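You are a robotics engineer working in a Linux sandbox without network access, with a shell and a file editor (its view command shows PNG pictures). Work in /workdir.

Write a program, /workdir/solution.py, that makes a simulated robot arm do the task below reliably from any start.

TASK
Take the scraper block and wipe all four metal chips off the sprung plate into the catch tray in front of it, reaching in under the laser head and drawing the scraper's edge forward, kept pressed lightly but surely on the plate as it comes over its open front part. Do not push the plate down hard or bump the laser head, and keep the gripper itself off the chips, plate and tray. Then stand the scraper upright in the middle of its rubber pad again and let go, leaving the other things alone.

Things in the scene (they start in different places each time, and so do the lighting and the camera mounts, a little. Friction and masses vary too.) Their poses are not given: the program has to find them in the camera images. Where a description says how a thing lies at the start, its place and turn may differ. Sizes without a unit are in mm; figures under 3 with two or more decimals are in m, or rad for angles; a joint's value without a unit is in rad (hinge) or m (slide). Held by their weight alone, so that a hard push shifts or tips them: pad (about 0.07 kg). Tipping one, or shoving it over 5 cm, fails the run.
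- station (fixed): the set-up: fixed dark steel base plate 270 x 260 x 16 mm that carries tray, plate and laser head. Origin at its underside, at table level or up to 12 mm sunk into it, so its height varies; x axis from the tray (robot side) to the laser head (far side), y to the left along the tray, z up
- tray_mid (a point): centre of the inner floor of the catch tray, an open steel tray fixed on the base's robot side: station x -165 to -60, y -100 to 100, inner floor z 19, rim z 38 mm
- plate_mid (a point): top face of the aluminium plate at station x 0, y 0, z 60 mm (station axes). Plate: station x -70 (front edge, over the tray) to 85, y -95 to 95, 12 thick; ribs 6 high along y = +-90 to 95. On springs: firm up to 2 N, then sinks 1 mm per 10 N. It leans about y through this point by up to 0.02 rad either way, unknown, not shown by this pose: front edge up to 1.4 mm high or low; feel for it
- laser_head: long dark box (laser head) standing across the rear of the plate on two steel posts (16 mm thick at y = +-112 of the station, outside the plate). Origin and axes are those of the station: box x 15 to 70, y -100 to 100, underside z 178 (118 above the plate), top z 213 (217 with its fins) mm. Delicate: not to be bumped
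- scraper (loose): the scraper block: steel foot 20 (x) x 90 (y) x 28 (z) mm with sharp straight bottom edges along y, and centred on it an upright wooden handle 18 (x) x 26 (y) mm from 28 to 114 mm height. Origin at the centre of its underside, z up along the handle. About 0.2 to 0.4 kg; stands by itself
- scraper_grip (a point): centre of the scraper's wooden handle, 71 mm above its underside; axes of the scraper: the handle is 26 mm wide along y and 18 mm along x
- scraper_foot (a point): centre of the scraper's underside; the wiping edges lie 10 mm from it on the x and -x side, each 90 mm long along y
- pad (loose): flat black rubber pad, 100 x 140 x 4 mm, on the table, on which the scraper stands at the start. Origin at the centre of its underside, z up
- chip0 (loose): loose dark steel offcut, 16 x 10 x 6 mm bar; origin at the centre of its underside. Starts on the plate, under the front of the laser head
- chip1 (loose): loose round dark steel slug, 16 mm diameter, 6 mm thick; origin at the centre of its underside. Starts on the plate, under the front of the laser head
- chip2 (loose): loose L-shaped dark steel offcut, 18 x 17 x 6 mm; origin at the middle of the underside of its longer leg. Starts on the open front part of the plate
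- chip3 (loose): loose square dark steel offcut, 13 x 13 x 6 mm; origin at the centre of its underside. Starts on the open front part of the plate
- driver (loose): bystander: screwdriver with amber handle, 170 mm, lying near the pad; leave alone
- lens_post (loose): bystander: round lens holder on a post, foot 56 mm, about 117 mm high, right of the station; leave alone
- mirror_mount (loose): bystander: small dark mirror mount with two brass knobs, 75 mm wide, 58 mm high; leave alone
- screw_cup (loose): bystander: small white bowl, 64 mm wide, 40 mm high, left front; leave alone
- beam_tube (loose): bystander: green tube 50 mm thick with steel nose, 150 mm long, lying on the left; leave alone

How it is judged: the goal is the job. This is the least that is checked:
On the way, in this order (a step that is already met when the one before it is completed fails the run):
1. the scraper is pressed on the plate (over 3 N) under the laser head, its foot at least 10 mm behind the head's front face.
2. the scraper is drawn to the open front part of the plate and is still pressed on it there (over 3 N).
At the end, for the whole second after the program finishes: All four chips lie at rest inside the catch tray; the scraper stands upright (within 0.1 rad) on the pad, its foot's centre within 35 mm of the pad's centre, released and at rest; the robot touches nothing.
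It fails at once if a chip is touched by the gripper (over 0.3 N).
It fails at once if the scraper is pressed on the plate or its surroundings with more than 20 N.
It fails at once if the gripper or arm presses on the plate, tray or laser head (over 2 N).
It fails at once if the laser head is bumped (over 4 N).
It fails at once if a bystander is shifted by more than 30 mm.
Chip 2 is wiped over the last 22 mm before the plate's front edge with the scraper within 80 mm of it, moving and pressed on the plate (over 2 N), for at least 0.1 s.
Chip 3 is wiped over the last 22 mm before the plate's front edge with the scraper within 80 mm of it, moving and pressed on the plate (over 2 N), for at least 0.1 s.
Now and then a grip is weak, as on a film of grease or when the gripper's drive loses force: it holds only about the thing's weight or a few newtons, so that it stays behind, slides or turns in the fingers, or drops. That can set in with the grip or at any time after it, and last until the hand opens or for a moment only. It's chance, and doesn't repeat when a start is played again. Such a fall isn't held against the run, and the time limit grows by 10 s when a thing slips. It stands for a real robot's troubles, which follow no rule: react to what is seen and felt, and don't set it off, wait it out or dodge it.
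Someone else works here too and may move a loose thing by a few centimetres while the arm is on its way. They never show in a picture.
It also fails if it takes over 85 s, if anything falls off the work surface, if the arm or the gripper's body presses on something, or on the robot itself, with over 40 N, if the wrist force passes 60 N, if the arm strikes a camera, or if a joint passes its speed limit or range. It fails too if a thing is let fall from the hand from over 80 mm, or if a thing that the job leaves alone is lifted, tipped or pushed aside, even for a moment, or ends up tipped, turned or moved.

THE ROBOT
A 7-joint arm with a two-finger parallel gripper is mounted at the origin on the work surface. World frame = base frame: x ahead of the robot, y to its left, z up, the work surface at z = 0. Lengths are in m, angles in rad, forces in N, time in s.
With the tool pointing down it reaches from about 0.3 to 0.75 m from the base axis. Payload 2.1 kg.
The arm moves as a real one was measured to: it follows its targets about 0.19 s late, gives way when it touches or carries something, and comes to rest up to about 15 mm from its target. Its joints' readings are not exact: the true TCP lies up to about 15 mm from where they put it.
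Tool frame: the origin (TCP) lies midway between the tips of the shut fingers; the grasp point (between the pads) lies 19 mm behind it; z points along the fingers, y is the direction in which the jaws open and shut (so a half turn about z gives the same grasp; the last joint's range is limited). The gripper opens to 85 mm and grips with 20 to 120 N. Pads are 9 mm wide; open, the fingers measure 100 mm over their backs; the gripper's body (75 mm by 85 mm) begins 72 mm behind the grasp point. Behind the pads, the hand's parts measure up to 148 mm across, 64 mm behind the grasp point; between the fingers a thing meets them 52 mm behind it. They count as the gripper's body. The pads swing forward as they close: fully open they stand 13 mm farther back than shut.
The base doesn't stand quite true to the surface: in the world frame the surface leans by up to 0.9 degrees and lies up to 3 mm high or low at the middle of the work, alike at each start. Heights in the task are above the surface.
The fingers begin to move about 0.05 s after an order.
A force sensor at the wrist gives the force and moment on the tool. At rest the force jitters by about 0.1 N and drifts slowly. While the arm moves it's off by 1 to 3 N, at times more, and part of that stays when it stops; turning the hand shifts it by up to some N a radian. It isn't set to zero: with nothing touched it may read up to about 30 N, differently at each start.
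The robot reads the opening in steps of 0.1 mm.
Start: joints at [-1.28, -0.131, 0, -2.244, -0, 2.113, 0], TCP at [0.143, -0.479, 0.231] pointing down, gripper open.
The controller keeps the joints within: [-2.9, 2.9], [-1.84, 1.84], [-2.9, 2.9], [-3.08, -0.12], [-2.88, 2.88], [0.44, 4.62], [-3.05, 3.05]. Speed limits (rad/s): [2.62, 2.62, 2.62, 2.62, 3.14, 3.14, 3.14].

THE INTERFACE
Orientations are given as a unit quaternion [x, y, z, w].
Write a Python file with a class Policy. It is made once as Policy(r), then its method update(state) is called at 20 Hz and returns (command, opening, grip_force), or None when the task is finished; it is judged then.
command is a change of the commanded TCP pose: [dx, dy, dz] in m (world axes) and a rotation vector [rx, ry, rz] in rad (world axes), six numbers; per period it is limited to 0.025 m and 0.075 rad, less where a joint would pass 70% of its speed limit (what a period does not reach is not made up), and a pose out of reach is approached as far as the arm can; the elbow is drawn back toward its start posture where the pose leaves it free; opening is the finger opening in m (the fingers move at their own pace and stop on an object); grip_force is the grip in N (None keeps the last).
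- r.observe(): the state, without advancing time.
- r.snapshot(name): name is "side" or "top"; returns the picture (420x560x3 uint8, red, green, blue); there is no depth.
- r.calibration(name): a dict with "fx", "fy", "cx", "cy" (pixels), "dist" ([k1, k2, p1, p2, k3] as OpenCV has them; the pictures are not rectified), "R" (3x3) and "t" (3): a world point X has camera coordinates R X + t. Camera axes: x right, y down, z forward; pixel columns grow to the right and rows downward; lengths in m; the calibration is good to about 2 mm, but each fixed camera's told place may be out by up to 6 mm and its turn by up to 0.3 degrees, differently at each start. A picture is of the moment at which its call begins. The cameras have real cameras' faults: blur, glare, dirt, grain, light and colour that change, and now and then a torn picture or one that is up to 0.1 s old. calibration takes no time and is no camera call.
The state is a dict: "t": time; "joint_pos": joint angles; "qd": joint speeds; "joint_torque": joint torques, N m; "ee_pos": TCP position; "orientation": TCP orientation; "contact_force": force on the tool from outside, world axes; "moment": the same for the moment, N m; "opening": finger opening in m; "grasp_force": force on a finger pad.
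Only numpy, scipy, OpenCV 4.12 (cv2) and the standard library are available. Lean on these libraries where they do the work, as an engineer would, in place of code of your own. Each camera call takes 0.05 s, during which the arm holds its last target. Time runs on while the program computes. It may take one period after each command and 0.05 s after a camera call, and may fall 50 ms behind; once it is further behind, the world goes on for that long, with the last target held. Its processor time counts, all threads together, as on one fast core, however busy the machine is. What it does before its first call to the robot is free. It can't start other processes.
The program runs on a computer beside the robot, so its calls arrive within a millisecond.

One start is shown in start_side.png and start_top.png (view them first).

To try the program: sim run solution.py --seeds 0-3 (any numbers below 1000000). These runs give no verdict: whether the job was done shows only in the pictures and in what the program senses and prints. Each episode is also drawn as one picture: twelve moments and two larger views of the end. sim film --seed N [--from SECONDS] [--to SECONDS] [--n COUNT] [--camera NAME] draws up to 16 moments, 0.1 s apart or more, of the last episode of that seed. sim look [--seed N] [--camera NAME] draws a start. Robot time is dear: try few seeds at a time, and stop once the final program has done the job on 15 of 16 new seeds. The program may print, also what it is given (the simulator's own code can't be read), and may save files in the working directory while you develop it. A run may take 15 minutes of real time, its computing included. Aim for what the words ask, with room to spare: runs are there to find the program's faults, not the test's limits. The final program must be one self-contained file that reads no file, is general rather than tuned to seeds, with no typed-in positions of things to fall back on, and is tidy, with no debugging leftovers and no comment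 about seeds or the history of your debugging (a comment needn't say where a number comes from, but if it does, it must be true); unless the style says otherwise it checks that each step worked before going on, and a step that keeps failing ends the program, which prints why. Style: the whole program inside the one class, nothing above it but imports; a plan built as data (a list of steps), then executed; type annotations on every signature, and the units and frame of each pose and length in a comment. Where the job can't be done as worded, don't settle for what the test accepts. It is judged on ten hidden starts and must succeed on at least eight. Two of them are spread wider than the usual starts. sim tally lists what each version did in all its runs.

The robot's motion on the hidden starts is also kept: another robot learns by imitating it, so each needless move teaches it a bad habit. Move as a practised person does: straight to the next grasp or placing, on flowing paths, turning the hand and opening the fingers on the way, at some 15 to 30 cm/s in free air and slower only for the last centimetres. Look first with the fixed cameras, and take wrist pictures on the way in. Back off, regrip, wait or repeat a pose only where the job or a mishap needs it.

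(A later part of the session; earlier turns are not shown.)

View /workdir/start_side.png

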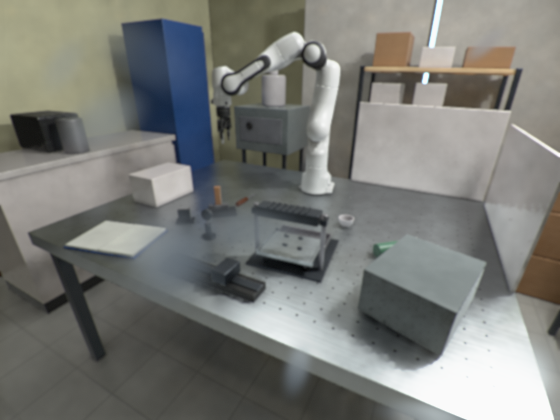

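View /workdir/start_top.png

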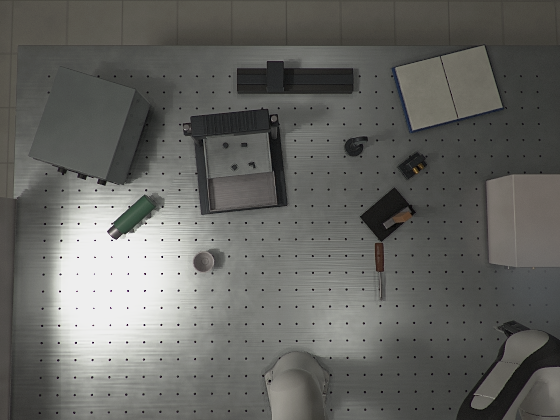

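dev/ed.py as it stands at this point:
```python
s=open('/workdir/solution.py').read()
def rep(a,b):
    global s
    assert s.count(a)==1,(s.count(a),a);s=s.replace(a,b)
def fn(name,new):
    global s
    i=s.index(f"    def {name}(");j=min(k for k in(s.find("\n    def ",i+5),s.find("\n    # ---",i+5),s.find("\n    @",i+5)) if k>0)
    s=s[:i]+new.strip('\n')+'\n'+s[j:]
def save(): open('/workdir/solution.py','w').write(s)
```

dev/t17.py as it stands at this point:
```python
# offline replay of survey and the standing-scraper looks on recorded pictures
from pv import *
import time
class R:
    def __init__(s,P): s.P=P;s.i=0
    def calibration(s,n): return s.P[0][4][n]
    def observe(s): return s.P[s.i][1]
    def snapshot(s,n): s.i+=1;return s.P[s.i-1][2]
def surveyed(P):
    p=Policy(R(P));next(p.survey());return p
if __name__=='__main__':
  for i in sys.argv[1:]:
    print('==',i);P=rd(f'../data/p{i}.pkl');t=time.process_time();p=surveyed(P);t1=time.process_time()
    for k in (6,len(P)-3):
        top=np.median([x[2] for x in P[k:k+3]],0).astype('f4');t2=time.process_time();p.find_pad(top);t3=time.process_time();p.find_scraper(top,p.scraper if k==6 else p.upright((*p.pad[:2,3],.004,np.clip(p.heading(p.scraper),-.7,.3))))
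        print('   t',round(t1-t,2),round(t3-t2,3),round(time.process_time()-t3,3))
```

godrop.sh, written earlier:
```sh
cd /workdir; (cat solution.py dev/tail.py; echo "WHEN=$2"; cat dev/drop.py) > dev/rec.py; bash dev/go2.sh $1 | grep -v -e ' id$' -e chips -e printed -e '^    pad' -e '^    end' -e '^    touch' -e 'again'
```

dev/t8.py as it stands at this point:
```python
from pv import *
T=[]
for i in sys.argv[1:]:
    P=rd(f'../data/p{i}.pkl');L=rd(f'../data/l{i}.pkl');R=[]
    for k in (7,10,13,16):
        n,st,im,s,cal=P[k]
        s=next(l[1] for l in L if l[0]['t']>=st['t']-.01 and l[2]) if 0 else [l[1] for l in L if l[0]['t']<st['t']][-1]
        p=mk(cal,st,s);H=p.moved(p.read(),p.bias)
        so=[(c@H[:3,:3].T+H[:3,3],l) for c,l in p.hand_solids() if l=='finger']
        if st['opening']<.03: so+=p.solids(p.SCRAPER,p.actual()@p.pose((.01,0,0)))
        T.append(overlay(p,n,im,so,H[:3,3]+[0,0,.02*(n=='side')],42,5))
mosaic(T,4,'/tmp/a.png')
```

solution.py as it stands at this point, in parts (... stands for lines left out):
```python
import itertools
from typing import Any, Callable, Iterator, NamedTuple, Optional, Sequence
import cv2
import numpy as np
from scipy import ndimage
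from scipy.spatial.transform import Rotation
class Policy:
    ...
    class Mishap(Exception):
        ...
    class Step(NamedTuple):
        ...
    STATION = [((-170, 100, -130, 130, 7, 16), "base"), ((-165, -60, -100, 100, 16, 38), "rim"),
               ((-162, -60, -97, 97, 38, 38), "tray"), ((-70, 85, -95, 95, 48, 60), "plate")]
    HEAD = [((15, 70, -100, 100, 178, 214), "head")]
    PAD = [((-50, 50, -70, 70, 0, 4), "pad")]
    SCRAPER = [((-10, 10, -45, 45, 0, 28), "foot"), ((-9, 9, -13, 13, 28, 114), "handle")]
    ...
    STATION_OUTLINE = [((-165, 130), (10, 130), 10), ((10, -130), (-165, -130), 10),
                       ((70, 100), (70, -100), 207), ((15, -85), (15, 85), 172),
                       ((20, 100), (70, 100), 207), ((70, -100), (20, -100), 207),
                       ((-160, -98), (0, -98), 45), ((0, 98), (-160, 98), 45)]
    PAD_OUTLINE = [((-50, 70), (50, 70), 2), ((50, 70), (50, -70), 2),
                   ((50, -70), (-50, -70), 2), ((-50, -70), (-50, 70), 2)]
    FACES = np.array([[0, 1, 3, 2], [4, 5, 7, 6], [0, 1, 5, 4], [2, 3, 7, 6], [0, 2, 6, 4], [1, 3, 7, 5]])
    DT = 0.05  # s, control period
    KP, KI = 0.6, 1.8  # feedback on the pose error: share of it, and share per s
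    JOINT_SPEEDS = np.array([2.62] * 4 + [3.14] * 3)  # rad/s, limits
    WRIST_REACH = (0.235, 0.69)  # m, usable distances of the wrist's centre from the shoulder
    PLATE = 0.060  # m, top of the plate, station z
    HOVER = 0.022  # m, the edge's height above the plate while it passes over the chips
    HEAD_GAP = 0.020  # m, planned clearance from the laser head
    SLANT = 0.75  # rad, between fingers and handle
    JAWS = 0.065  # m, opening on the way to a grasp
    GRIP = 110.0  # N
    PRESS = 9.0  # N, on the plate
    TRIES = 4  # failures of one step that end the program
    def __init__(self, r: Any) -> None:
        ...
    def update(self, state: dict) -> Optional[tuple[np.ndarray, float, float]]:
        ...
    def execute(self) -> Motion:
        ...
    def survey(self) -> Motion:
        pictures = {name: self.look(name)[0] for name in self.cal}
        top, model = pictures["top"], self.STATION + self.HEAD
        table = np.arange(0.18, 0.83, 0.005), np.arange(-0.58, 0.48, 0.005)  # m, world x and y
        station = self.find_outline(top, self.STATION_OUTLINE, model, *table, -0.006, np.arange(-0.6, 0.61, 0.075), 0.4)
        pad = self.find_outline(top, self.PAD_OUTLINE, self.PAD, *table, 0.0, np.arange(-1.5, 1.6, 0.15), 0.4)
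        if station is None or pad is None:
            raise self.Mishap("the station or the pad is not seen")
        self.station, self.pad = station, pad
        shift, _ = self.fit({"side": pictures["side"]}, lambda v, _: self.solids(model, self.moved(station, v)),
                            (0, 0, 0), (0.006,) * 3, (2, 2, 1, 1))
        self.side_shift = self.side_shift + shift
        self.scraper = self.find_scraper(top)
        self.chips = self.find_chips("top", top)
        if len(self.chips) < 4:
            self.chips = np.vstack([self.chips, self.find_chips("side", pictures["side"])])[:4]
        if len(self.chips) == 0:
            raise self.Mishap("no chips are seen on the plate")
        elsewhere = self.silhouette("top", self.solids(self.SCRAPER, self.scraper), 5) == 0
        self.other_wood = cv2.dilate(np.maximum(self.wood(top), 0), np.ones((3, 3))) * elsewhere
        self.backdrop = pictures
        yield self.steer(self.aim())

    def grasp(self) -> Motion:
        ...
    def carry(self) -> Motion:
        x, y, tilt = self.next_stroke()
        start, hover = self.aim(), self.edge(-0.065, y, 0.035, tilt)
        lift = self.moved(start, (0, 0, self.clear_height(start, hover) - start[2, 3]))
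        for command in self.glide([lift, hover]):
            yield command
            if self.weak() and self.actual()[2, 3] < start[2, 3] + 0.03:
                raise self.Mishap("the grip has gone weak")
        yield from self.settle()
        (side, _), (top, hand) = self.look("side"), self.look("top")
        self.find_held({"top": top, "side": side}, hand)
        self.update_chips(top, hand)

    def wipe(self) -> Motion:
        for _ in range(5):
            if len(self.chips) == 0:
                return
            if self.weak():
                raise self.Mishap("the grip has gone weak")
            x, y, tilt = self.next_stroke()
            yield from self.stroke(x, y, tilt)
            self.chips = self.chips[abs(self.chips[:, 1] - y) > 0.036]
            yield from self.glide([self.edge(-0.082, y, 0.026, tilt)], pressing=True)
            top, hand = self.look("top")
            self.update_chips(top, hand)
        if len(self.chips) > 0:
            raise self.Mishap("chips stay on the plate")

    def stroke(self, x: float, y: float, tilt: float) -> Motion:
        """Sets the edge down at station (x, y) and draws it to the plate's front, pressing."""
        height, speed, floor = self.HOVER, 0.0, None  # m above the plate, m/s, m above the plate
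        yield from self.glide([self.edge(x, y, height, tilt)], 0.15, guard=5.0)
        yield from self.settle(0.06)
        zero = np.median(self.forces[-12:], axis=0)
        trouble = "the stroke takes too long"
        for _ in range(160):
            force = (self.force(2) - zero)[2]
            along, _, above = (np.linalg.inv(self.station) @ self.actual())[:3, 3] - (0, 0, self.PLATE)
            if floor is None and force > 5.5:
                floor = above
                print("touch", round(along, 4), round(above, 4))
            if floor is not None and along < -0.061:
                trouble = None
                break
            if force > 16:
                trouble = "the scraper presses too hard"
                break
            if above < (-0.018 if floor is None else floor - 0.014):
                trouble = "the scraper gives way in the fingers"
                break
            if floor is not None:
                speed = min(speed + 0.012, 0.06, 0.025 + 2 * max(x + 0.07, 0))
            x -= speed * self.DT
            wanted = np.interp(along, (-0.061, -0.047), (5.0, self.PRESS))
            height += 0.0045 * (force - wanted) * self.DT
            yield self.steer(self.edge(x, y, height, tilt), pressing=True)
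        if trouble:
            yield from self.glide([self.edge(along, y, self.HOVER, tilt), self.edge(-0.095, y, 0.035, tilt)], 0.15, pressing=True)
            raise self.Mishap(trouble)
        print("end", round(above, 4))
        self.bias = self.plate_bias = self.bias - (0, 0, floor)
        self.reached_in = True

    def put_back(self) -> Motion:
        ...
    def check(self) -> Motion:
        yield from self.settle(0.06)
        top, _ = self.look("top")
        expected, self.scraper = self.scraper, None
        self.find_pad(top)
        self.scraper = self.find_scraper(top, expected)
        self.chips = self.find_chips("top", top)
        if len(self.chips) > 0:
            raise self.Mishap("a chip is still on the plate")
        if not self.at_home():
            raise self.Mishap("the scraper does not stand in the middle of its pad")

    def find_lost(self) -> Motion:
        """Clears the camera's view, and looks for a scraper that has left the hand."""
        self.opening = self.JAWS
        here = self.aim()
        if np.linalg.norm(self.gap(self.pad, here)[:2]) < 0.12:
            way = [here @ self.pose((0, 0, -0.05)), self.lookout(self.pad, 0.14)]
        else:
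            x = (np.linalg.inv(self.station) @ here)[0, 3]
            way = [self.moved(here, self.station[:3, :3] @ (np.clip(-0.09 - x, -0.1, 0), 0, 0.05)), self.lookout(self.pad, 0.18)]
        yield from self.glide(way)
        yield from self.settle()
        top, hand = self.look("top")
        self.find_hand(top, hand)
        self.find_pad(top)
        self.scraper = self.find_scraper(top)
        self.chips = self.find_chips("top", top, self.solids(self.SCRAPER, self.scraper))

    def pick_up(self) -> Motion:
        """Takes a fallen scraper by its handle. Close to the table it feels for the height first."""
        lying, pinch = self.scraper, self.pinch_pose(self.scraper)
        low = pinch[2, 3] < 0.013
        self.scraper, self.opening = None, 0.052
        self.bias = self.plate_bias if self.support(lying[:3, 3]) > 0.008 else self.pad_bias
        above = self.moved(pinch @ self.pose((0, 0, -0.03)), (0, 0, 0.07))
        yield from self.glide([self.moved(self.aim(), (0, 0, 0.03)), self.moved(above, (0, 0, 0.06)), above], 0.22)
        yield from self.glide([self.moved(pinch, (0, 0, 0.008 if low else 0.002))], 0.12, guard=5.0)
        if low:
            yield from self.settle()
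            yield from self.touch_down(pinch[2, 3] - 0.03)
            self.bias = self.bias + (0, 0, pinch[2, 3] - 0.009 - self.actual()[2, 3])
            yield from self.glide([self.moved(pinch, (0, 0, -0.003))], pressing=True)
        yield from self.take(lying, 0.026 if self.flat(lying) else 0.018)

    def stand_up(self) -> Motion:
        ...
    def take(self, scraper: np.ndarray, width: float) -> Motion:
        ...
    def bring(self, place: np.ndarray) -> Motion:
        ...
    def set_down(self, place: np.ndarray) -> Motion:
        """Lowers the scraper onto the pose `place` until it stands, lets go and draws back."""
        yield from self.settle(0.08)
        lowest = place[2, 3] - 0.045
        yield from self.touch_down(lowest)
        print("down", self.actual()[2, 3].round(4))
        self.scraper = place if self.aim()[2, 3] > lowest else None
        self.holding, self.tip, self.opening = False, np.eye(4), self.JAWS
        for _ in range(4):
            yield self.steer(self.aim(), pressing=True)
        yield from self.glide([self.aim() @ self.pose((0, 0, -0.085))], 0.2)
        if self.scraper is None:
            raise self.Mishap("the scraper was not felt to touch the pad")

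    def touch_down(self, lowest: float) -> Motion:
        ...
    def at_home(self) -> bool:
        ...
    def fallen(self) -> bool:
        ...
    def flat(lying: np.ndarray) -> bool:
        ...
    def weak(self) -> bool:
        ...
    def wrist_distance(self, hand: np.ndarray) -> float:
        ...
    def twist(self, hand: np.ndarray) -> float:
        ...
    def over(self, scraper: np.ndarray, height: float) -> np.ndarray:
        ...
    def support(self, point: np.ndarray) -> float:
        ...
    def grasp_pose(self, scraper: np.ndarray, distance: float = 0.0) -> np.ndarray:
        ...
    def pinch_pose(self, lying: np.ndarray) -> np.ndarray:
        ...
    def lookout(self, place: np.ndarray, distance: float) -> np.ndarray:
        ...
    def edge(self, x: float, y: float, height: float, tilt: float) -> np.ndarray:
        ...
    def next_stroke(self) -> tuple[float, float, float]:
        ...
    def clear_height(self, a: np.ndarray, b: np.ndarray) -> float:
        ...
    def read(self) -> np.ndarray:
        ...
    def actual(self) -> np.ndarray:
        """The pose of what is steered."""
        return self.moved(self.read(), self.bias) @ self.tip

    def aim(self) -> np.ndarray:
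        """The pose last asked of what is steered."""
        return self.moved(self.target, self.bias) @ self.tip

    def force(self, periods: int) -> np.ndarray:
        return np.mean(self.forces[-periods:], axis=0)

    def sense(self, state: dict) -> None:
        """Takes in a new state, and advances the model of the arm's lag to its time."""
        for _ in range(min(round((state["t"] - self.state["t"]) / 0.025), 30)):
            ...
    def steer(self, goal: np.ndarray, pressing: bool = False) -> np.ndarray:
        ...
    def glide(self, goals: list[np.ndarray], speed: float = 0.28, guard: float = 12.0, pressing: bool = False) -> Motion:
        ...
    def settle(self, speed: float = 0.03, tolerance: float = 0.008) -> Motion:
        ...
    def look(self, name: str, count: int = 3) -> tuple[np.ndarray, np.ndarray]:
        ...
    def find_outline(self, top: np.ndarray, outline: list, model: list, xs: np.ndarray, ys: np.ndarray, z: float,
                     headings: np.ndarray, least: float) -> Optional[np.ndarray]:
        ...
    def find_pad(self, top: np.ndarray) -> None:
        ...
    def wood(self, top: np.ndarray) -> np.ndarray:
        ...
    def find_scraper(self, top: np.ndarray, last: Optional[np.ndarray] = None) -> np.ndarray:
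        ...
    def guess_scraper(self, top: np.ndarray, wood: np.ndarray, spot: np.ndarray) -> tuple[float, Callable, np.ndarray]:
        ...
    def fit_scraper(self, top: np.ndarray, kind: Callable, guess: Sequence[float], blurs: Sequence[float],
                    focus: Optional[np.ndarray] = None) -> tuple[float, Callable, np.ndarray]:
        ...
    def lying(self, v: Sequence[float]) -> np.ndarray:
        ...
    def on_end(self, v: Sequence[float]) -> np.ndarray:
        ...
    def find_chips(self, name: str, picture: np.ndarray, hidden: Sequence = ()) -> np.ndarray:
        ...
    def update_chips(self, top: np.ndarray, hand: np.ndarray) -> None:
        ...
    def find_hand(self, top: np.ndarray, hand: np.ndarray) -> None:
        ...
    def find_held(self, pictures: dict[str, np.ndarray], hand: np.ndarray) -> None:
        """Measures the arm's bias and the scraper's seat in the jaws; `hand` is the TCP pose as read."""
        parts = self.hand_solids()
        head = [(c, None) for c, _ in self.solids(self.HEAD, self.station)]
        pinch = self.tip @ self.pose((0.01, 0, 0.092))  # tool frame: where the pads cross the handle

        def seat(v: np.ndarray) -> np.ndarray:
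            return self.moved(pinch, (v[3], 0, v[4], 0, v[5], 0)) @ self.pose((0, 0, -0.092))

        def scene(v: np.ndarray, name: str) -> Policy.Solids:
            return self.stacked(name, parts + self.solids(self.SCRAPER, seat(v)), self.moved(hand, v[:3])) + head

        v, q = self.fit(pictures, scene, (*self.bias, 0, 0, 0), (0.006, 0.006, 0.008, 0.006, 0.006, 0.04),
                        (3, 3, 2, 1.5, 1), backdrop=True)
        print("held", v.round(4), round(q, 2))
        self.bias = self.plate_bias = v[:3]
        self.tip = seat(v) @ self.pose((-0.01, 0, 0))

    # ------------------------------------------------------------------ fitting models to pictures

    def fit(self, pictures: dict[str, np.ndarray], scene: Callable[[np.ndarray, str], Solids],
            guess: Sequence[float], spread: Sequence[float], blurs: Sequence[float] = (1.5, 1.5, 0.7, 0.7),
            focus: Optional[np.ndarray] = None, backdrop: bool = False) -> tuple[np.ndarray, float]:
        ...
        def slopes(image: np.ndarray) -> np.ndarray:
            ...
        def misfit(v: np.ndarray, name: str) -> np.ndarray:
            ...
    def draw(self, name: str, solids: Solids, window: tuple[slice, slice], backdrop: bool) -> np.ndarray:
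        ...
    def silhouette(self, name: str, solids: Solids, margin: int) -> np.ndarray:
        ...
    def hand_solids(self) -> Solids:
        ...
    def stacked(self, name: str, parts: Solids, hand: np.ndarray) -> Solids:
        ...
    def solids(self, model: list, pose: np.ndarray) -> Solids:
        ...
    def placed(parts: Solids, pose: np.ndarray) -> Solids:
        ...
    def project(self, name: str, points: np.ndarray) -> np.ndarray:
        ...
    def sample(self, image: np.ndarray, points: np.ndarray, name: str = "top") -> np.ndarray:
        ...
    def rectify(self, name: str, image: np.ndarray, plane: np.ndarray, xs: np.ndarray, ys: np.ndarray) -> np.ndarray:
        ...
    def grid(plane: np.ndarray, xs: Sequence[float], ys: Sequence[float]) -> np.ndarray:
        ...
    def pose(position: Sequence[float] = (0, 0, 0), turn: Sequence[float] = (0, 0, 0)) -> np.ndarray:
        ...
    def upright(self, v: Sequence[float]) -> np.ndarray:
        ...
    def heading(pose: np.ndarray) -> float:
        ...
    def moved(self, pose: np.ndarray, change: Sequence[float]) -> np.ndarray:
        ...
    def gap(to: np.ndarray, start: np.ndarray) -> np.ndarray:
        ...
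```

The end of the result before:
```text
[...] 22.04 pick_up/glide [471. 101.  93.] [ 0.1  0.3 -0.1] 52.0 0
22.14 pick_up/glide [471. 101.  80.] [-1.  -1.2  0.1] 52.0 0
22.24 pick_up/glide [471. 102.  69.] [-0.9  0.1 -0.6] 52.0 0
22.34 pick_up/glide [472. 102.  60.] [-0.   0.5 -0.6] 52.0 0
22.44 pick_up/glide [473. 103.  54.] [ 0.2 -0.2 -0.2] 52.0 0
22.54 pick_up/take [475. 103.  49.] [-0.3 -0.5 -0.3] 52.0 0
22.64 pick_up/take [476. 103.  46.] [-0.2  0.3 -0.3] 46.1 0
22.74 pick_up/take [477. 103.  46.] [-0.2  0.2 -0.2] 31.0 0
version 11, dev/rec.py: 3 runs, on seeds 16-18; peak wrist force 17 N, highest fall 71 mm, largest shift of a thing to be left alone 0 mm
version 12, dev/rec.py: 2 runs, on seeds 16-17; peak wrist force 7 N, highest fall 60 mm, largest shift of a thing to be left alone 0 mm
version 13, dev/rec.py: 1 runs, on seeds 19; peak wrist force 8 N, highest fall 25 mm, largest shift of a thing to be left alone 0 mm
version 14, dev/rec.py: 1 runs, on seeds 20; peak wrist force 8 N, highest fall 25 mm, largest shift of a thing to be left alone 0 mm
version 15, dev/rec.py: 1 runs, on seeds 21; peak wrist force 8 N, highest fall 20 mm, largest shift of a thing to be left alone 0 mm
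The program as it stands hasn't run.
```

```bash
cd /workdir/dev; OMP_NUM_THREADS=1 python3 - <<'E'
from ed import *
rep('''        low = pinch[2, 3] < 0.013
''','')
rep('''        yield from self.glide([self.moved(pinch, (0, 0, 0.008 if low else 0.002))], 0.12, guard=5.0)
        if low:
            yield from self.settle()
''','''        yield from self.glide([self.moved(pinch, (0, 0, 0.014))], 0.12, guard=5.0)
        yield from self.settle()
        if pinch[2, 3] > 0.013:
            yield from self.glide([self.moved(pinch, (0, 0, 0.004))])
        else:
''')
rep('''                print("touch", round(along, 4), round(above, 4))
''','''                self.plate_bias = self.bias - (0, 0, floor)
                print("touch", round(along, 4), round(above, 4))
''')
rep('''        self.bias = self.plate_bias = self.bias - (0, 0, floor)
        self.reached_in = True''','''        self.bias, self.reached_in = self.plate_bias, True''')
save()
E
OMP_NUM_THREADS=1 python3 - <<'E'
from t17 import *
for i in range(24):
    P=rd(f'../data/p{i}.pkl')
    try:
        p=surveyed(P);eye=np.linalg.inv(p.station)@(*p.eye["top"],1);print(i,'horizon',round(1e3*(0.012+(0.015-eye[0])*0.114/(eye[2]-0.178))),p.station[:2,3].round(2))
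    except Exception as e: print(i,e)
E
```

```text
scraper [0. 0. 1.] [ 0.4636 -0.303   0.0036 -0.2366]
chips [(24, -60, 0.42), (26, 42, 0.29), (-44, -52, 0.24), (-34, 46, 0.15)] 4
0 horizon 33 [0.59 0.13]
scraper [0. 0. 1.] [ 0.3772 -0.3129  0.0034 -0.1883]
chips [(20, -56, 0.48), (-28, -32, 0.47), (20, 38, 0.46), (-42, 22, 0.45)] 4
1 horizon 43 [0.65 0.15]
scraper [0. 0. 1.] [ 0.4298 -0.1753  0.0039 -0.2783]
chips [(18, -32, 0.6), (-36, 40, 0.58), (30, 48, 0.58), (-22, -36, 0.54), (32, -8, 0.1)] 5
2 horizon 34 [0.58 0.08]
scraper [0. 0. 1.] [ 0.4654 -0.2469  0.0039  0.4858]
chips [(2, -18, 0.57), (-40, 12, 0.47), (24, 56, 0.4), (-32, -54, 0.4)] 4
3 horizon 39 [0.66 0.12]
scraper [0. 0. 1.] [ 0.5248 -0.1665  0.0035  0.5335]
chips [(26, 58, 0.61), (-38, 26, 0.56), (16, -28, 0.54), (-22, -20, 0.53)] 4
4 horizon 37 [0.62 0.17]
scraper [0. 0. 1.] [ 0.5348 -0.1589  0.0039  0.2574]
chips [(-22, 22, 0.58), (-16, 60, 0.55), (-30, -26, 0.53), (22, -56, 0.51)] 4
5 horizon 38 [0.61 0.17]
scraper [0. 0. 1.] [ 0.4212 -0.3247  0.0038  0.1991]
chips [(10, 28, 0.62), (-48, 32, 0.58), (-26, -12, 0.56), (-8, -46, 0.47)] 4
6 horizon 32 [0.59 0.07]
scraper [0. 0. 1.] [ 0.408  -0.3115  0.0039  0.2089]
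chips [(26, 52, 0.6), (-36, -48, 0.54), (-32, 16, 0.53), (10, -34, 0.53)] 4
7 horizon 35 [0.58 0.23]
scraper [0. 0. 1.] [ 0.4223 -0.249   0.0038 -0.3688]
chips [(-46, 28, 0.66), (4, 22, 0.65), (-4, -56, 0.63), (-20, -24, 0.57)] 4
8 horizon 37 [0.63 0.12]
scraper [0. 0. 1.] [ 0.4284 -0.1606  0.0037  0.0862]
chips [(16, 48, 0.54), (-30, 42, 0.53), (10, -28, 0.51), (-38, -52, 0.47)] 4
9 horizon 40 [0.64 0.09]
scraper [0. 0. 1.] [ 0.555  -0.299   0.0035 -0.2032]
chips [(-18, -2, 0.55), (-48, 30, 0.54), (24, -24, 0.51), (-34, -44, 0.48)] 4
10 horizon 41 [0.65 0.24]
scraper [0. 0. 1.] [ 0.4177 -0.3714  0.0041 -0.0902]
chips [(-22, 40, 0.41), (24, 56, 0.4), (-4, -14, 0.37), (-36, -56, 0.36)] 4
11 horizon 26 [ 0.53 -0.03]
scraper [0. 0. 1.] [ 0.4554 -0.1787  0.0037 -0.1153]
chips [(-46, 50, 0.58), (16, 58, 0.56), (-36, -24, 0.54), (8, -48, 0.5)] 4
12 horizon 34 [0.6  0.12]
scraper [0. 0. 1.] [ 0.4446 -0.261   0.0037 -0.2386]
chips [(-44, 8, 0.49), (-6, -4, 0.45), (-24, -46, 0.44), (10, 52, 0.43)] 4
13 horizon 40 [0.67 0.08]
scraper [0. 0. 1.] [ 0.5229 -0.3438  0.004   0.5026]
chips [(20, -30, 0.45), (14, 46, 0.43), (-40, -28, 0.39), (-38, 38, 0.39)] 4
14 horizon 38 [ 0.66 -0.01]
scraper [0. 0. 1.] [ 0.542  -0.2941  0.0034 -0.0239]
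chips [(16, 30, 0.62), (20, -22, 0.51), (-46, 50, 0.51), (-30, -10, 0.48), (28, -82, 0.1)] 5
15 horizon 40 [0.64 0.11]
scraper [0. 0. 1.] [ 0.4926 -0.3449  0.0039  0.2276]
chips [(18, 28, 0.57), (-50, 38, 0.56), (-52, -44, 0.52), (-8, -20, 0.51)] 4
16 horizon 41 [ 0.65 -0.02]
scraper [0. 0. 1.] [ 0.3837 -0.3106  0.0039 -0.075 ]
chips [(18, 30, 0.61), (-32, 48, 0.55), (20, -26, 0.52), (-36, -36, 0.52)] 4
17 horizon 41 [0.67 0.04]
scraper [0. 0. 1.] [ 0.448  -0.1545  0.0036  0.604 ]
chips [(20, 48, 0.53), (24, -24, 0.51), (-36, 50, 0.49), (-42, -34, 0.48)] 4
18 horizon 36 [0.62 0.08]
scraper [0. 0. 1.] [ 0.4841 -0.1884  0.0036 -0.2202]
chips [(22, 50, 0.59), (10, -54, 0.58), (-44, 22, 0.57), (-34, -26, 0.56)] 4
19 horizon 41 [0.67 0.14]
scraper [0. 0. 1.] [ 0.4099 -0.3111  0.0038 -0.0547]
chips [(28, 22, 0.61), (-20, -16, 0.49), (-48, 24, 0.47), (16, -56, 0.4)] 4
20 horizon 29 [0.56 0.04]
scraper [0. 0. 1.] [ 0.4424 -0.1157  0.0043 -0.4622]
chips [(4, 6, 0.51), (-38, -24, 0.5), (-38, 44, 0.5), (26, -52, 0.49)] 4
21 horizon 39 [0.66 0.16]
scraper [0. 0. 1.] [ 0.4021 -0.1916  0.0042  0.4589]
chips [(-40, 34, 0.6), (18, 26, 0.55), (-32, -48, 0.53), (18, -46, 0.5)] 4
22 horizon 45 [0.67 0.14]
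scraper [0. 0. 1.] [ 0.5433 -0.3186  0.0038 -0.2661]
chips [(18, 48, 0.49), (-2, 10, 0.41), (10, -42, 0.38), (-40, -22, 0.36)] 4
23 horizon 43 [0.69 0.05]
```

```bash
cd /workdir/dev; OMP_NUM_THREADS=1 python3 - <<'E' 2>&1 | grep -v scraper
from t17 import *
T=[]
for i in range(0,24,2):
    P=rd(f'../data/p{i}.pkl')
    p=surveyed(P);p.backdrop={};side=np.median([x[2] for x in P[3:6]],0).astype('f4');p.find_chips('side',side);print()
    T.append(overlay(p,'side',side.astype('u1'),[],(p.station@(0,0,.06,1))[:3],40,4))
mosaic(T,4,'/tmp/a.png')
E
```

View /tmp/a.png

```text
chips [(24, -60, 0.42), (26, 42, 0.29), (-44, -52, 0.24), (-34, 46, 0.15)] 4
chips [(26, 46, 0.36), (-30, 50, 0.33), (26, -52, 0.28), (-40, -44, 0.26), (-66, 38, 0.15), (-66, 4, 0.12)] 0

chips [(18, -32, 0.6), (-36, 40, 0.58), (30, 48, 0.58), (-22, -36, 0.54), (32, -8, 0.1)] 5
chips [(24, 48, 0.31), (-22, -32, 0.28), (16, -32, 0.24), (-34, 42, 0.2)] 0

chips [(26, 58, 0.61), (-38, 26, 0.56), (16, -28, 0.54), (-22, -20, 0.53)] 4
chips [(-28, 82, 0.37), (26, 56, 0.31), (-66, 68, 0.3), (-36, 24, 0.26), (-20, -22, 0.23), (18, -30, 0.22), (-66, -68, 0.12), (-66, -36, 0.11), (-66, 26, 0.09)] 0

chips [(10, 28, 0.62), (-48, 32, 0.58), (-26, -12, 0.56), (-8, -46, 0.47)] 4
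chips [(14, 32, 0.33), (-2, -40, 0.31), (-18, -6, 0.27), (-38, 36, 0.25), (-34, 82, 0.21), (-66, -20, 0.19), (-66, -50, 0.16), (-66, 52, 0.09)] 0

chips [(-46, 28, 0.66), (4, 22, 0.65), (-4, -56, 0.63), (-20, -24, 0.57)] 4
chips [(10, 24, 0.32), (2, -54, 0.31), (-14, -24, 0.3), (-38, 28, 0.27), (-66, 22, 0.22), (-66, -64, 0.17), (-66, 62, 0.16), (-66, -30, 0.11)] 0

chips [(-18, -2, 0.55), (-48, 30, 0.54), (24, -24, 0.51), (-34, -44, 0.48)] 4
chips [(24, -24, 0.32), (-18, -2, 0.3), (-46, 32, 0.27), (-32, -46, 0.25), (-66, -72, 0.1), (-66, 70, 0.1)] 0

chips [(-46, 50, 0.58), (16, 58, 0.56), (-36, -24, 0.54), (8, -48, 0.5)] 4
chips [(18, 58, 0.35), (-40, 52, 0.3), (14, -46, 0.28), (-28, -22, 0.27), (-66, -44, 0.14)] 0

chips [(20, -30, 0.45), (14, 46, 0.43), (-40, -28, 0.39), (-38, 38, 0.39)] 4
chips [(14, 44, 0.28), (-30, 38, 0.26), (-32, -26, 0.2), (22, -34, 0.2)] 0

chips [(18, 28, 0.57), (-50, 38, 0.56), (-52, -44, 0.52), (-8, -20, 0.51)] 4
chips [(26, 30, 0.33), (0, -18, 0.29), (-40, -40, 0.25), (-10, 82, 0.24), (-40, 40, 0.22), (-36, 68, 0.15), (-66, -44, 0.13), (68, -82, 0.1), (18, -82, 0.1)] 1

chips [(20, 48, 0.53), (24, -24, 0.51), (-36, 50, 0.49), (-42, -34, 0.48)] 4
chips [(26, 54, 0.27), (30, -18, 0.21), (-34, -24, 0.2), (-66, 56, 0.18), (-28, 60, 0.15), (-12, 82, 0.13), (-66, -32, 0.12), (-42, -82, 0.09)] 0

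chips [(28, 22, 0.61), (-20, -16, 0.49), (-48, 24, 0.47), (16, -56, 0.4)] 4
chips [(32, 26, 0.32), (-14, -14, 0.31), (22, -52, 0.29), (-38, 28, 0.26), (-66, -58, 0.24), (-66, -14, 0.2), (-44, 82, 0.18), (-66, 22, 0.15), (54, -82, 0.11), (-66, 50, 0.11), (-12, -82, 0.1)] 2

chips [(-40, 34, 0.6), (18, 26, 0.55), (-32, -48, 0.53), (18, -46, 0.5)] 4
chips [(-28, -46, 0.34), (-40, 36, 0.33), (20, 26, 0.33), (22, -44, 0.24)] 0
```

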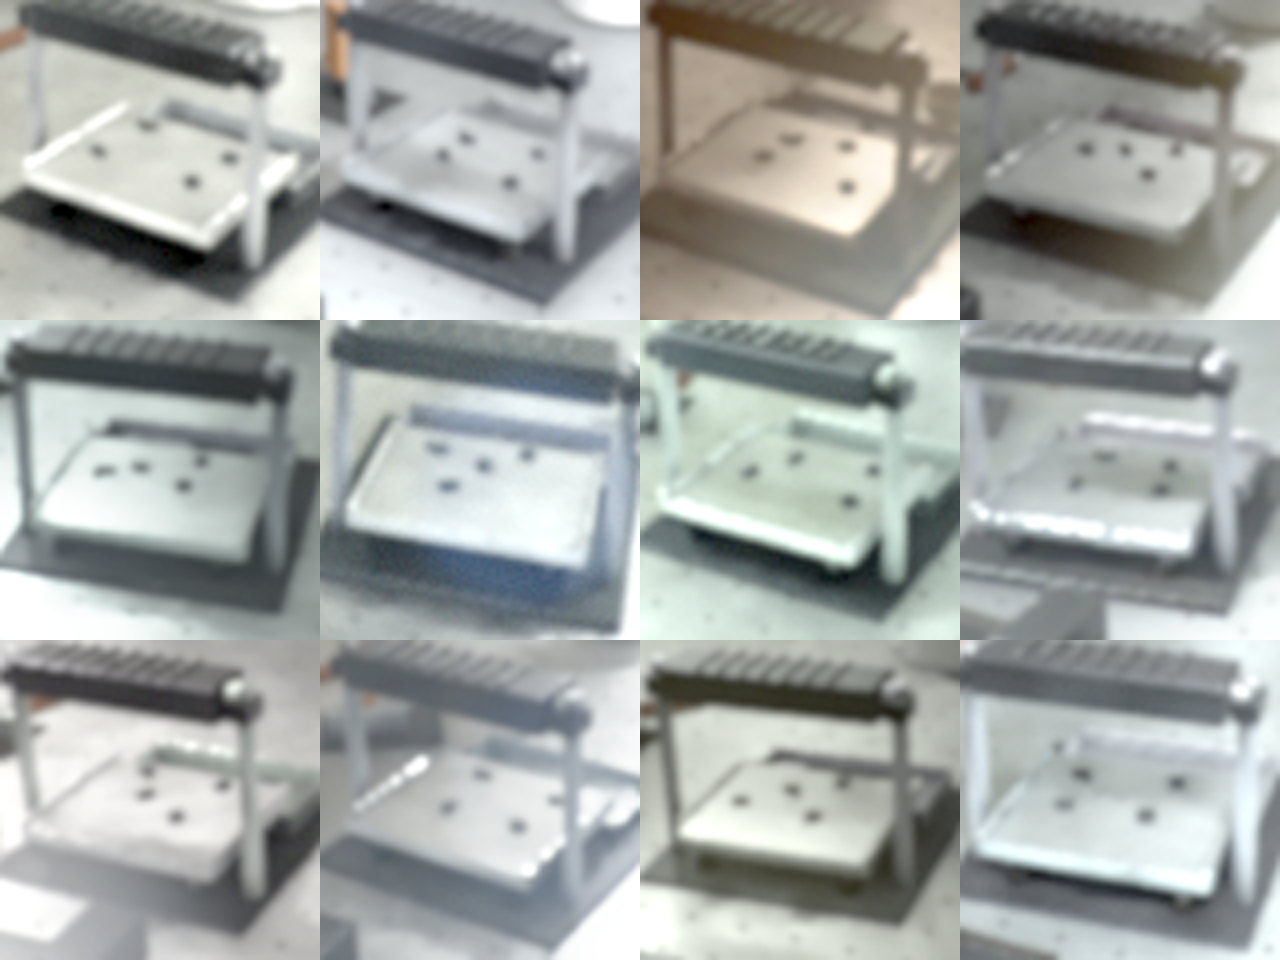

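```bash
cd /workdir/dev; OMP_NUM_THREADS=1 python3 - <<'E'
from ed import *
rep('''        self.chips = self.find_chips("top", top)
        if len(self.chips) < 4:
            self.chips = np.vstack([self.chips, self.find_chips("side", pictures["side"])])[:4]
''','''        self.chips = self.find_chips("top", top, 0.125)
        for spot in self.find_chips("side", pictures["side"], 0.17):
            if len(self.chips) < 4 and (np.linalg.norm(self.chips - spot, axis=1) > 0.018).all():
                self.chips = np.vstack([self.chips, spot])
''')
fn('find_chips','''
    def find_chips(self, name: str, picture: np.ndarray, least: float, hidden: Sequence = ()) -> np.ndarray:
        """Station (x, y) of the spots darker than the plate by the share `least`, or by less where a
        chip is known to lie. The top camera sees the plate up to the laser head, the side camera
        serves for the rest. `hidden` solids are left out."""
        eye = np.linalg.inv(self.station) @ (*self.eye["top"], 1)
        horizon = 0.012 + (0.015 - eye[0]) * 0.114 / (eye[2] - 0.178)  # m, station x
        xs = np.arange(-0.066, horizon if name == "top" else 0.07, 0.002)
        ys = np.arange(-0.082, 0.083, 0.002)
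        level = self.moved(self.station, (0, 0, self.PLATE + 0.004))
        grey = self.rectify(name, picture.mean(2), level, xs, ys)
        grey[self.rectify(name, self.silhouette(name, hidden, 2), level, xs, ys) > 0] = np.median(grey)
        dark = cv2.GaussianBlur(1 - grey / ndimage.median_filter(grey, (15, 21)), (0, 0), 2)
        peaks = np.argwhere((dark == ndimage.maximum_filter(dark, 9)) & (dark > 0.09))
        chips = []
        for i, j in sorted(peaks, key=lambda k: -dark[tuple(k)]):
            x, y = xs[i], ys[j]
            known = (np.linalg.norm(self.chips - (x, y), axis=1) < 0.008).any()
            if (known or dark[i, j] > least) and (name == "top" or x > horizon - 0.008 and abs(y) < 0.075):
                chips.append((x, y))
        print("chips", [(round(xs[i] * 1e3), round(ys[j] * 1e3), round(float(dark[i, j]), 2)) for i, j in peaks], len(chips))
        return np.reshape(chips[:4], (-1, 2))
''')
fn('update_chips','''
    def update_chips(self, top: np.ndarray, scraper: np.ndarray) -> None:
        """Looks at the plate past the scraper at the pose `scraper`; chips out of sight are kept."""
        cover = self.solids(self.SCRAPER, scraper)
        seen = self.find_chips("top", top, 0.22, cover)
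        mask = self.silhouette("top", cover + self.solids(self.HEAD, self.station), 3)
        for x, y in self.chips:
            covered = self.rectify("top", mask, self.moved(self.station, (0, 0, self.PLATE)), [x], [y]).any()
            if covered and not (np.linalg.norm(seen - (x, y), axis=1) < 0.012).any():
                seen = np.vstack([seen, (x, y)])
        self.chips = seen
''')
rep('''        self.update_chips(top, hand)

    def wipe''','''        self.update_chips(top, self.held(hand))

    def wipe''')
rep('''            self.update_chips(top, hand)
''','''            self.update_chips(top, self.held(hand))
''')
rep('''        self.chips = self.find_chips("top", top)
''','''        self.update_chips(top, self.scraper)
''')
rep('''        self.chips = self.find_chips("top", top, self.solids(self.SCRAPER, self.scraper))
''','''        self.update_chips(top, self.scraper)
''')
rep('''    def force(self''','''    def held(self, hand: np.ndarray) -> np.ndarray:
        """The held scraper's pose when the arm reads the TCP pose `hand`."""
        return self.moved(hand, self.bias) @ self.tip @ self.pose((0.01, 0, 0))

    def force(self''')
rep("for _ in range(5):\n            if len","for _ in range(4):\n            if len")
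rep('''        self.tip = seat(v) @ self.pose((-0.01, 0, 0))
''','''        self.tip = seat(v) @ self.pose((-0.01, 0, 0))
        if np.hypot(v[3], v[4]) > 0.017 or abs(v[5]) > 0.12:
            raise self.Mishap("the scraper has shifted in the jaws")
''')
save()
E
cat > drop.py <<'E'

_Rb = Policy
class Policy(_Rb):
    def update(s, st):
        if not hasattr(s,'_when'):
            s._when=WHEN[int(abs(s.cal['top']['t'][0])*1e6)%len(WHEN)];s._t0=None;s._end=False;s._o=.0178;print('inject',s._when)
        on=s._t0 is not None and s._t0<=st['t'] and not s._end;g=st['grasp_force']
        if on and s._when[3]: st=dict(st,grasp_force=108.)
        o=super().update(st)
        if s._t0 is None and s._where().startswith(s._when[0]): s._t0=st['t']+s._when[1]
        if o is not None and on:
            s._o=min(s._o+min(max(g-s._when[2],-3),3)*1e-5,.0182)
            s._end=o[1]>0 or (g<.3 and s._o<.0172) or st['t']>s._t0+s._when[4]
            if not s._end: o=(o[0],s._o,o[2])
        return o
E
cd ..; bash dev/godrop.sh 9 "[('carry',0,1,0,99)]"; bash dev/godrop.sh 22 "[('carry',0,1,1,99)]"; bash dev/godrop.sh 23 "[('carry',0.8,1,1,.45)]"
```

```text
seed 9: ran (27.15 s, 0.7 s of it while the program computed)
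  peaks (forces smoothed over 0.04 s; joint_speed as a share of its limit): {'wrist_N': 8.49, 'joint_speed': 0.29}
    inject ('carry', 0, 1, 0, 99)
    scraper [0. 0. 1.] [ 0.4284 -0.1606  0.0037  0.0862]
    hand [ 0.007   0.0072 -0.0014] 0.81
    4.9 s, carry to the plate: the grip has gone weak
    down 0.013
    hand [ 0.0075  0.0069 -0.0022] 0.76
    held [0.0055 0.0055 0.0001 0.0036 0.0013 0.0094] 0.43
    down 0.0015
    Done: the plate is clear and the scraper stands on its pad.
seed 9 drawn, picture: /workdir/pics/film_73_9.png
1 run
seed 22: ran (35.28 s, 1.78 s of it while the program computed)
  peaks (forces smoothed over 0.04 s; joint_speed as a share of its limit): {'wrist_N': 17.48, 'joint_speed': 0.34}
    inject ('carry', 0, 1, 1, 99)
    scraper [0. 0. 1.] [ 0.4021 -0.1916  0.0042  0.4589]
    hand [-0.0014  0.0021 -0.0018] 0.76
    held [-0.0026  0.0032  0.0019 -0.0042 -0.0049 -0.021 ] 0.49
    8.1 s, wipe: the grip has gone weak
    10.5 s, set down to regrip: the scraper has left the hand
    hand [-0.0011  0.0013 -0.0019] 0.71
        [ 0.406 -0.2    0.   ] [0.54, 0.54, 0.54, 0.55, 0.54, 0.67, 0.58, 0.55, 0.54, 0.43, 0.57, 0.58]
    scraper [0. 0. 1.] [ 0.4061 -0.1914  0.004   0.3925]
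    hand [-0.0013  0.0019 -0.002 ] 0.78
    held [-0.0021  0.0018  0.0012  0.0016  0.0013  0.0112] 0.49
    down 0.0049
    Done: the plate is clear and the scraper stands on its pad.
seed 22 drawn, picture: /workdir/pics/film_74_22.png
1 run
seed 23: ran (23.87 s, 0.72 s of it while the program computed)
  peaks (forces smoothed over 0.04 s; joint_speed as a share of its limit): {'wrist_N': 7.28, 'joint_speed': 0.37}
    inject ('carry', 0.8, 1, 1, 0.45)
    scraper [0. 0. 1.] [ 0.5433 -0.3186  0.0038 -0.2661]
    hand [-0.0008 -0.0001 -0.0015] 0.79
    held [-0.003   0.0003  0.0015  0.      0.0026  0.0117] 0.61
    down 0.0092
    Done: the plate is clear and the scraper stands on its pad.
seed 23 drawn, picture: /workdir/pics/film_75_23.png
1 run
```

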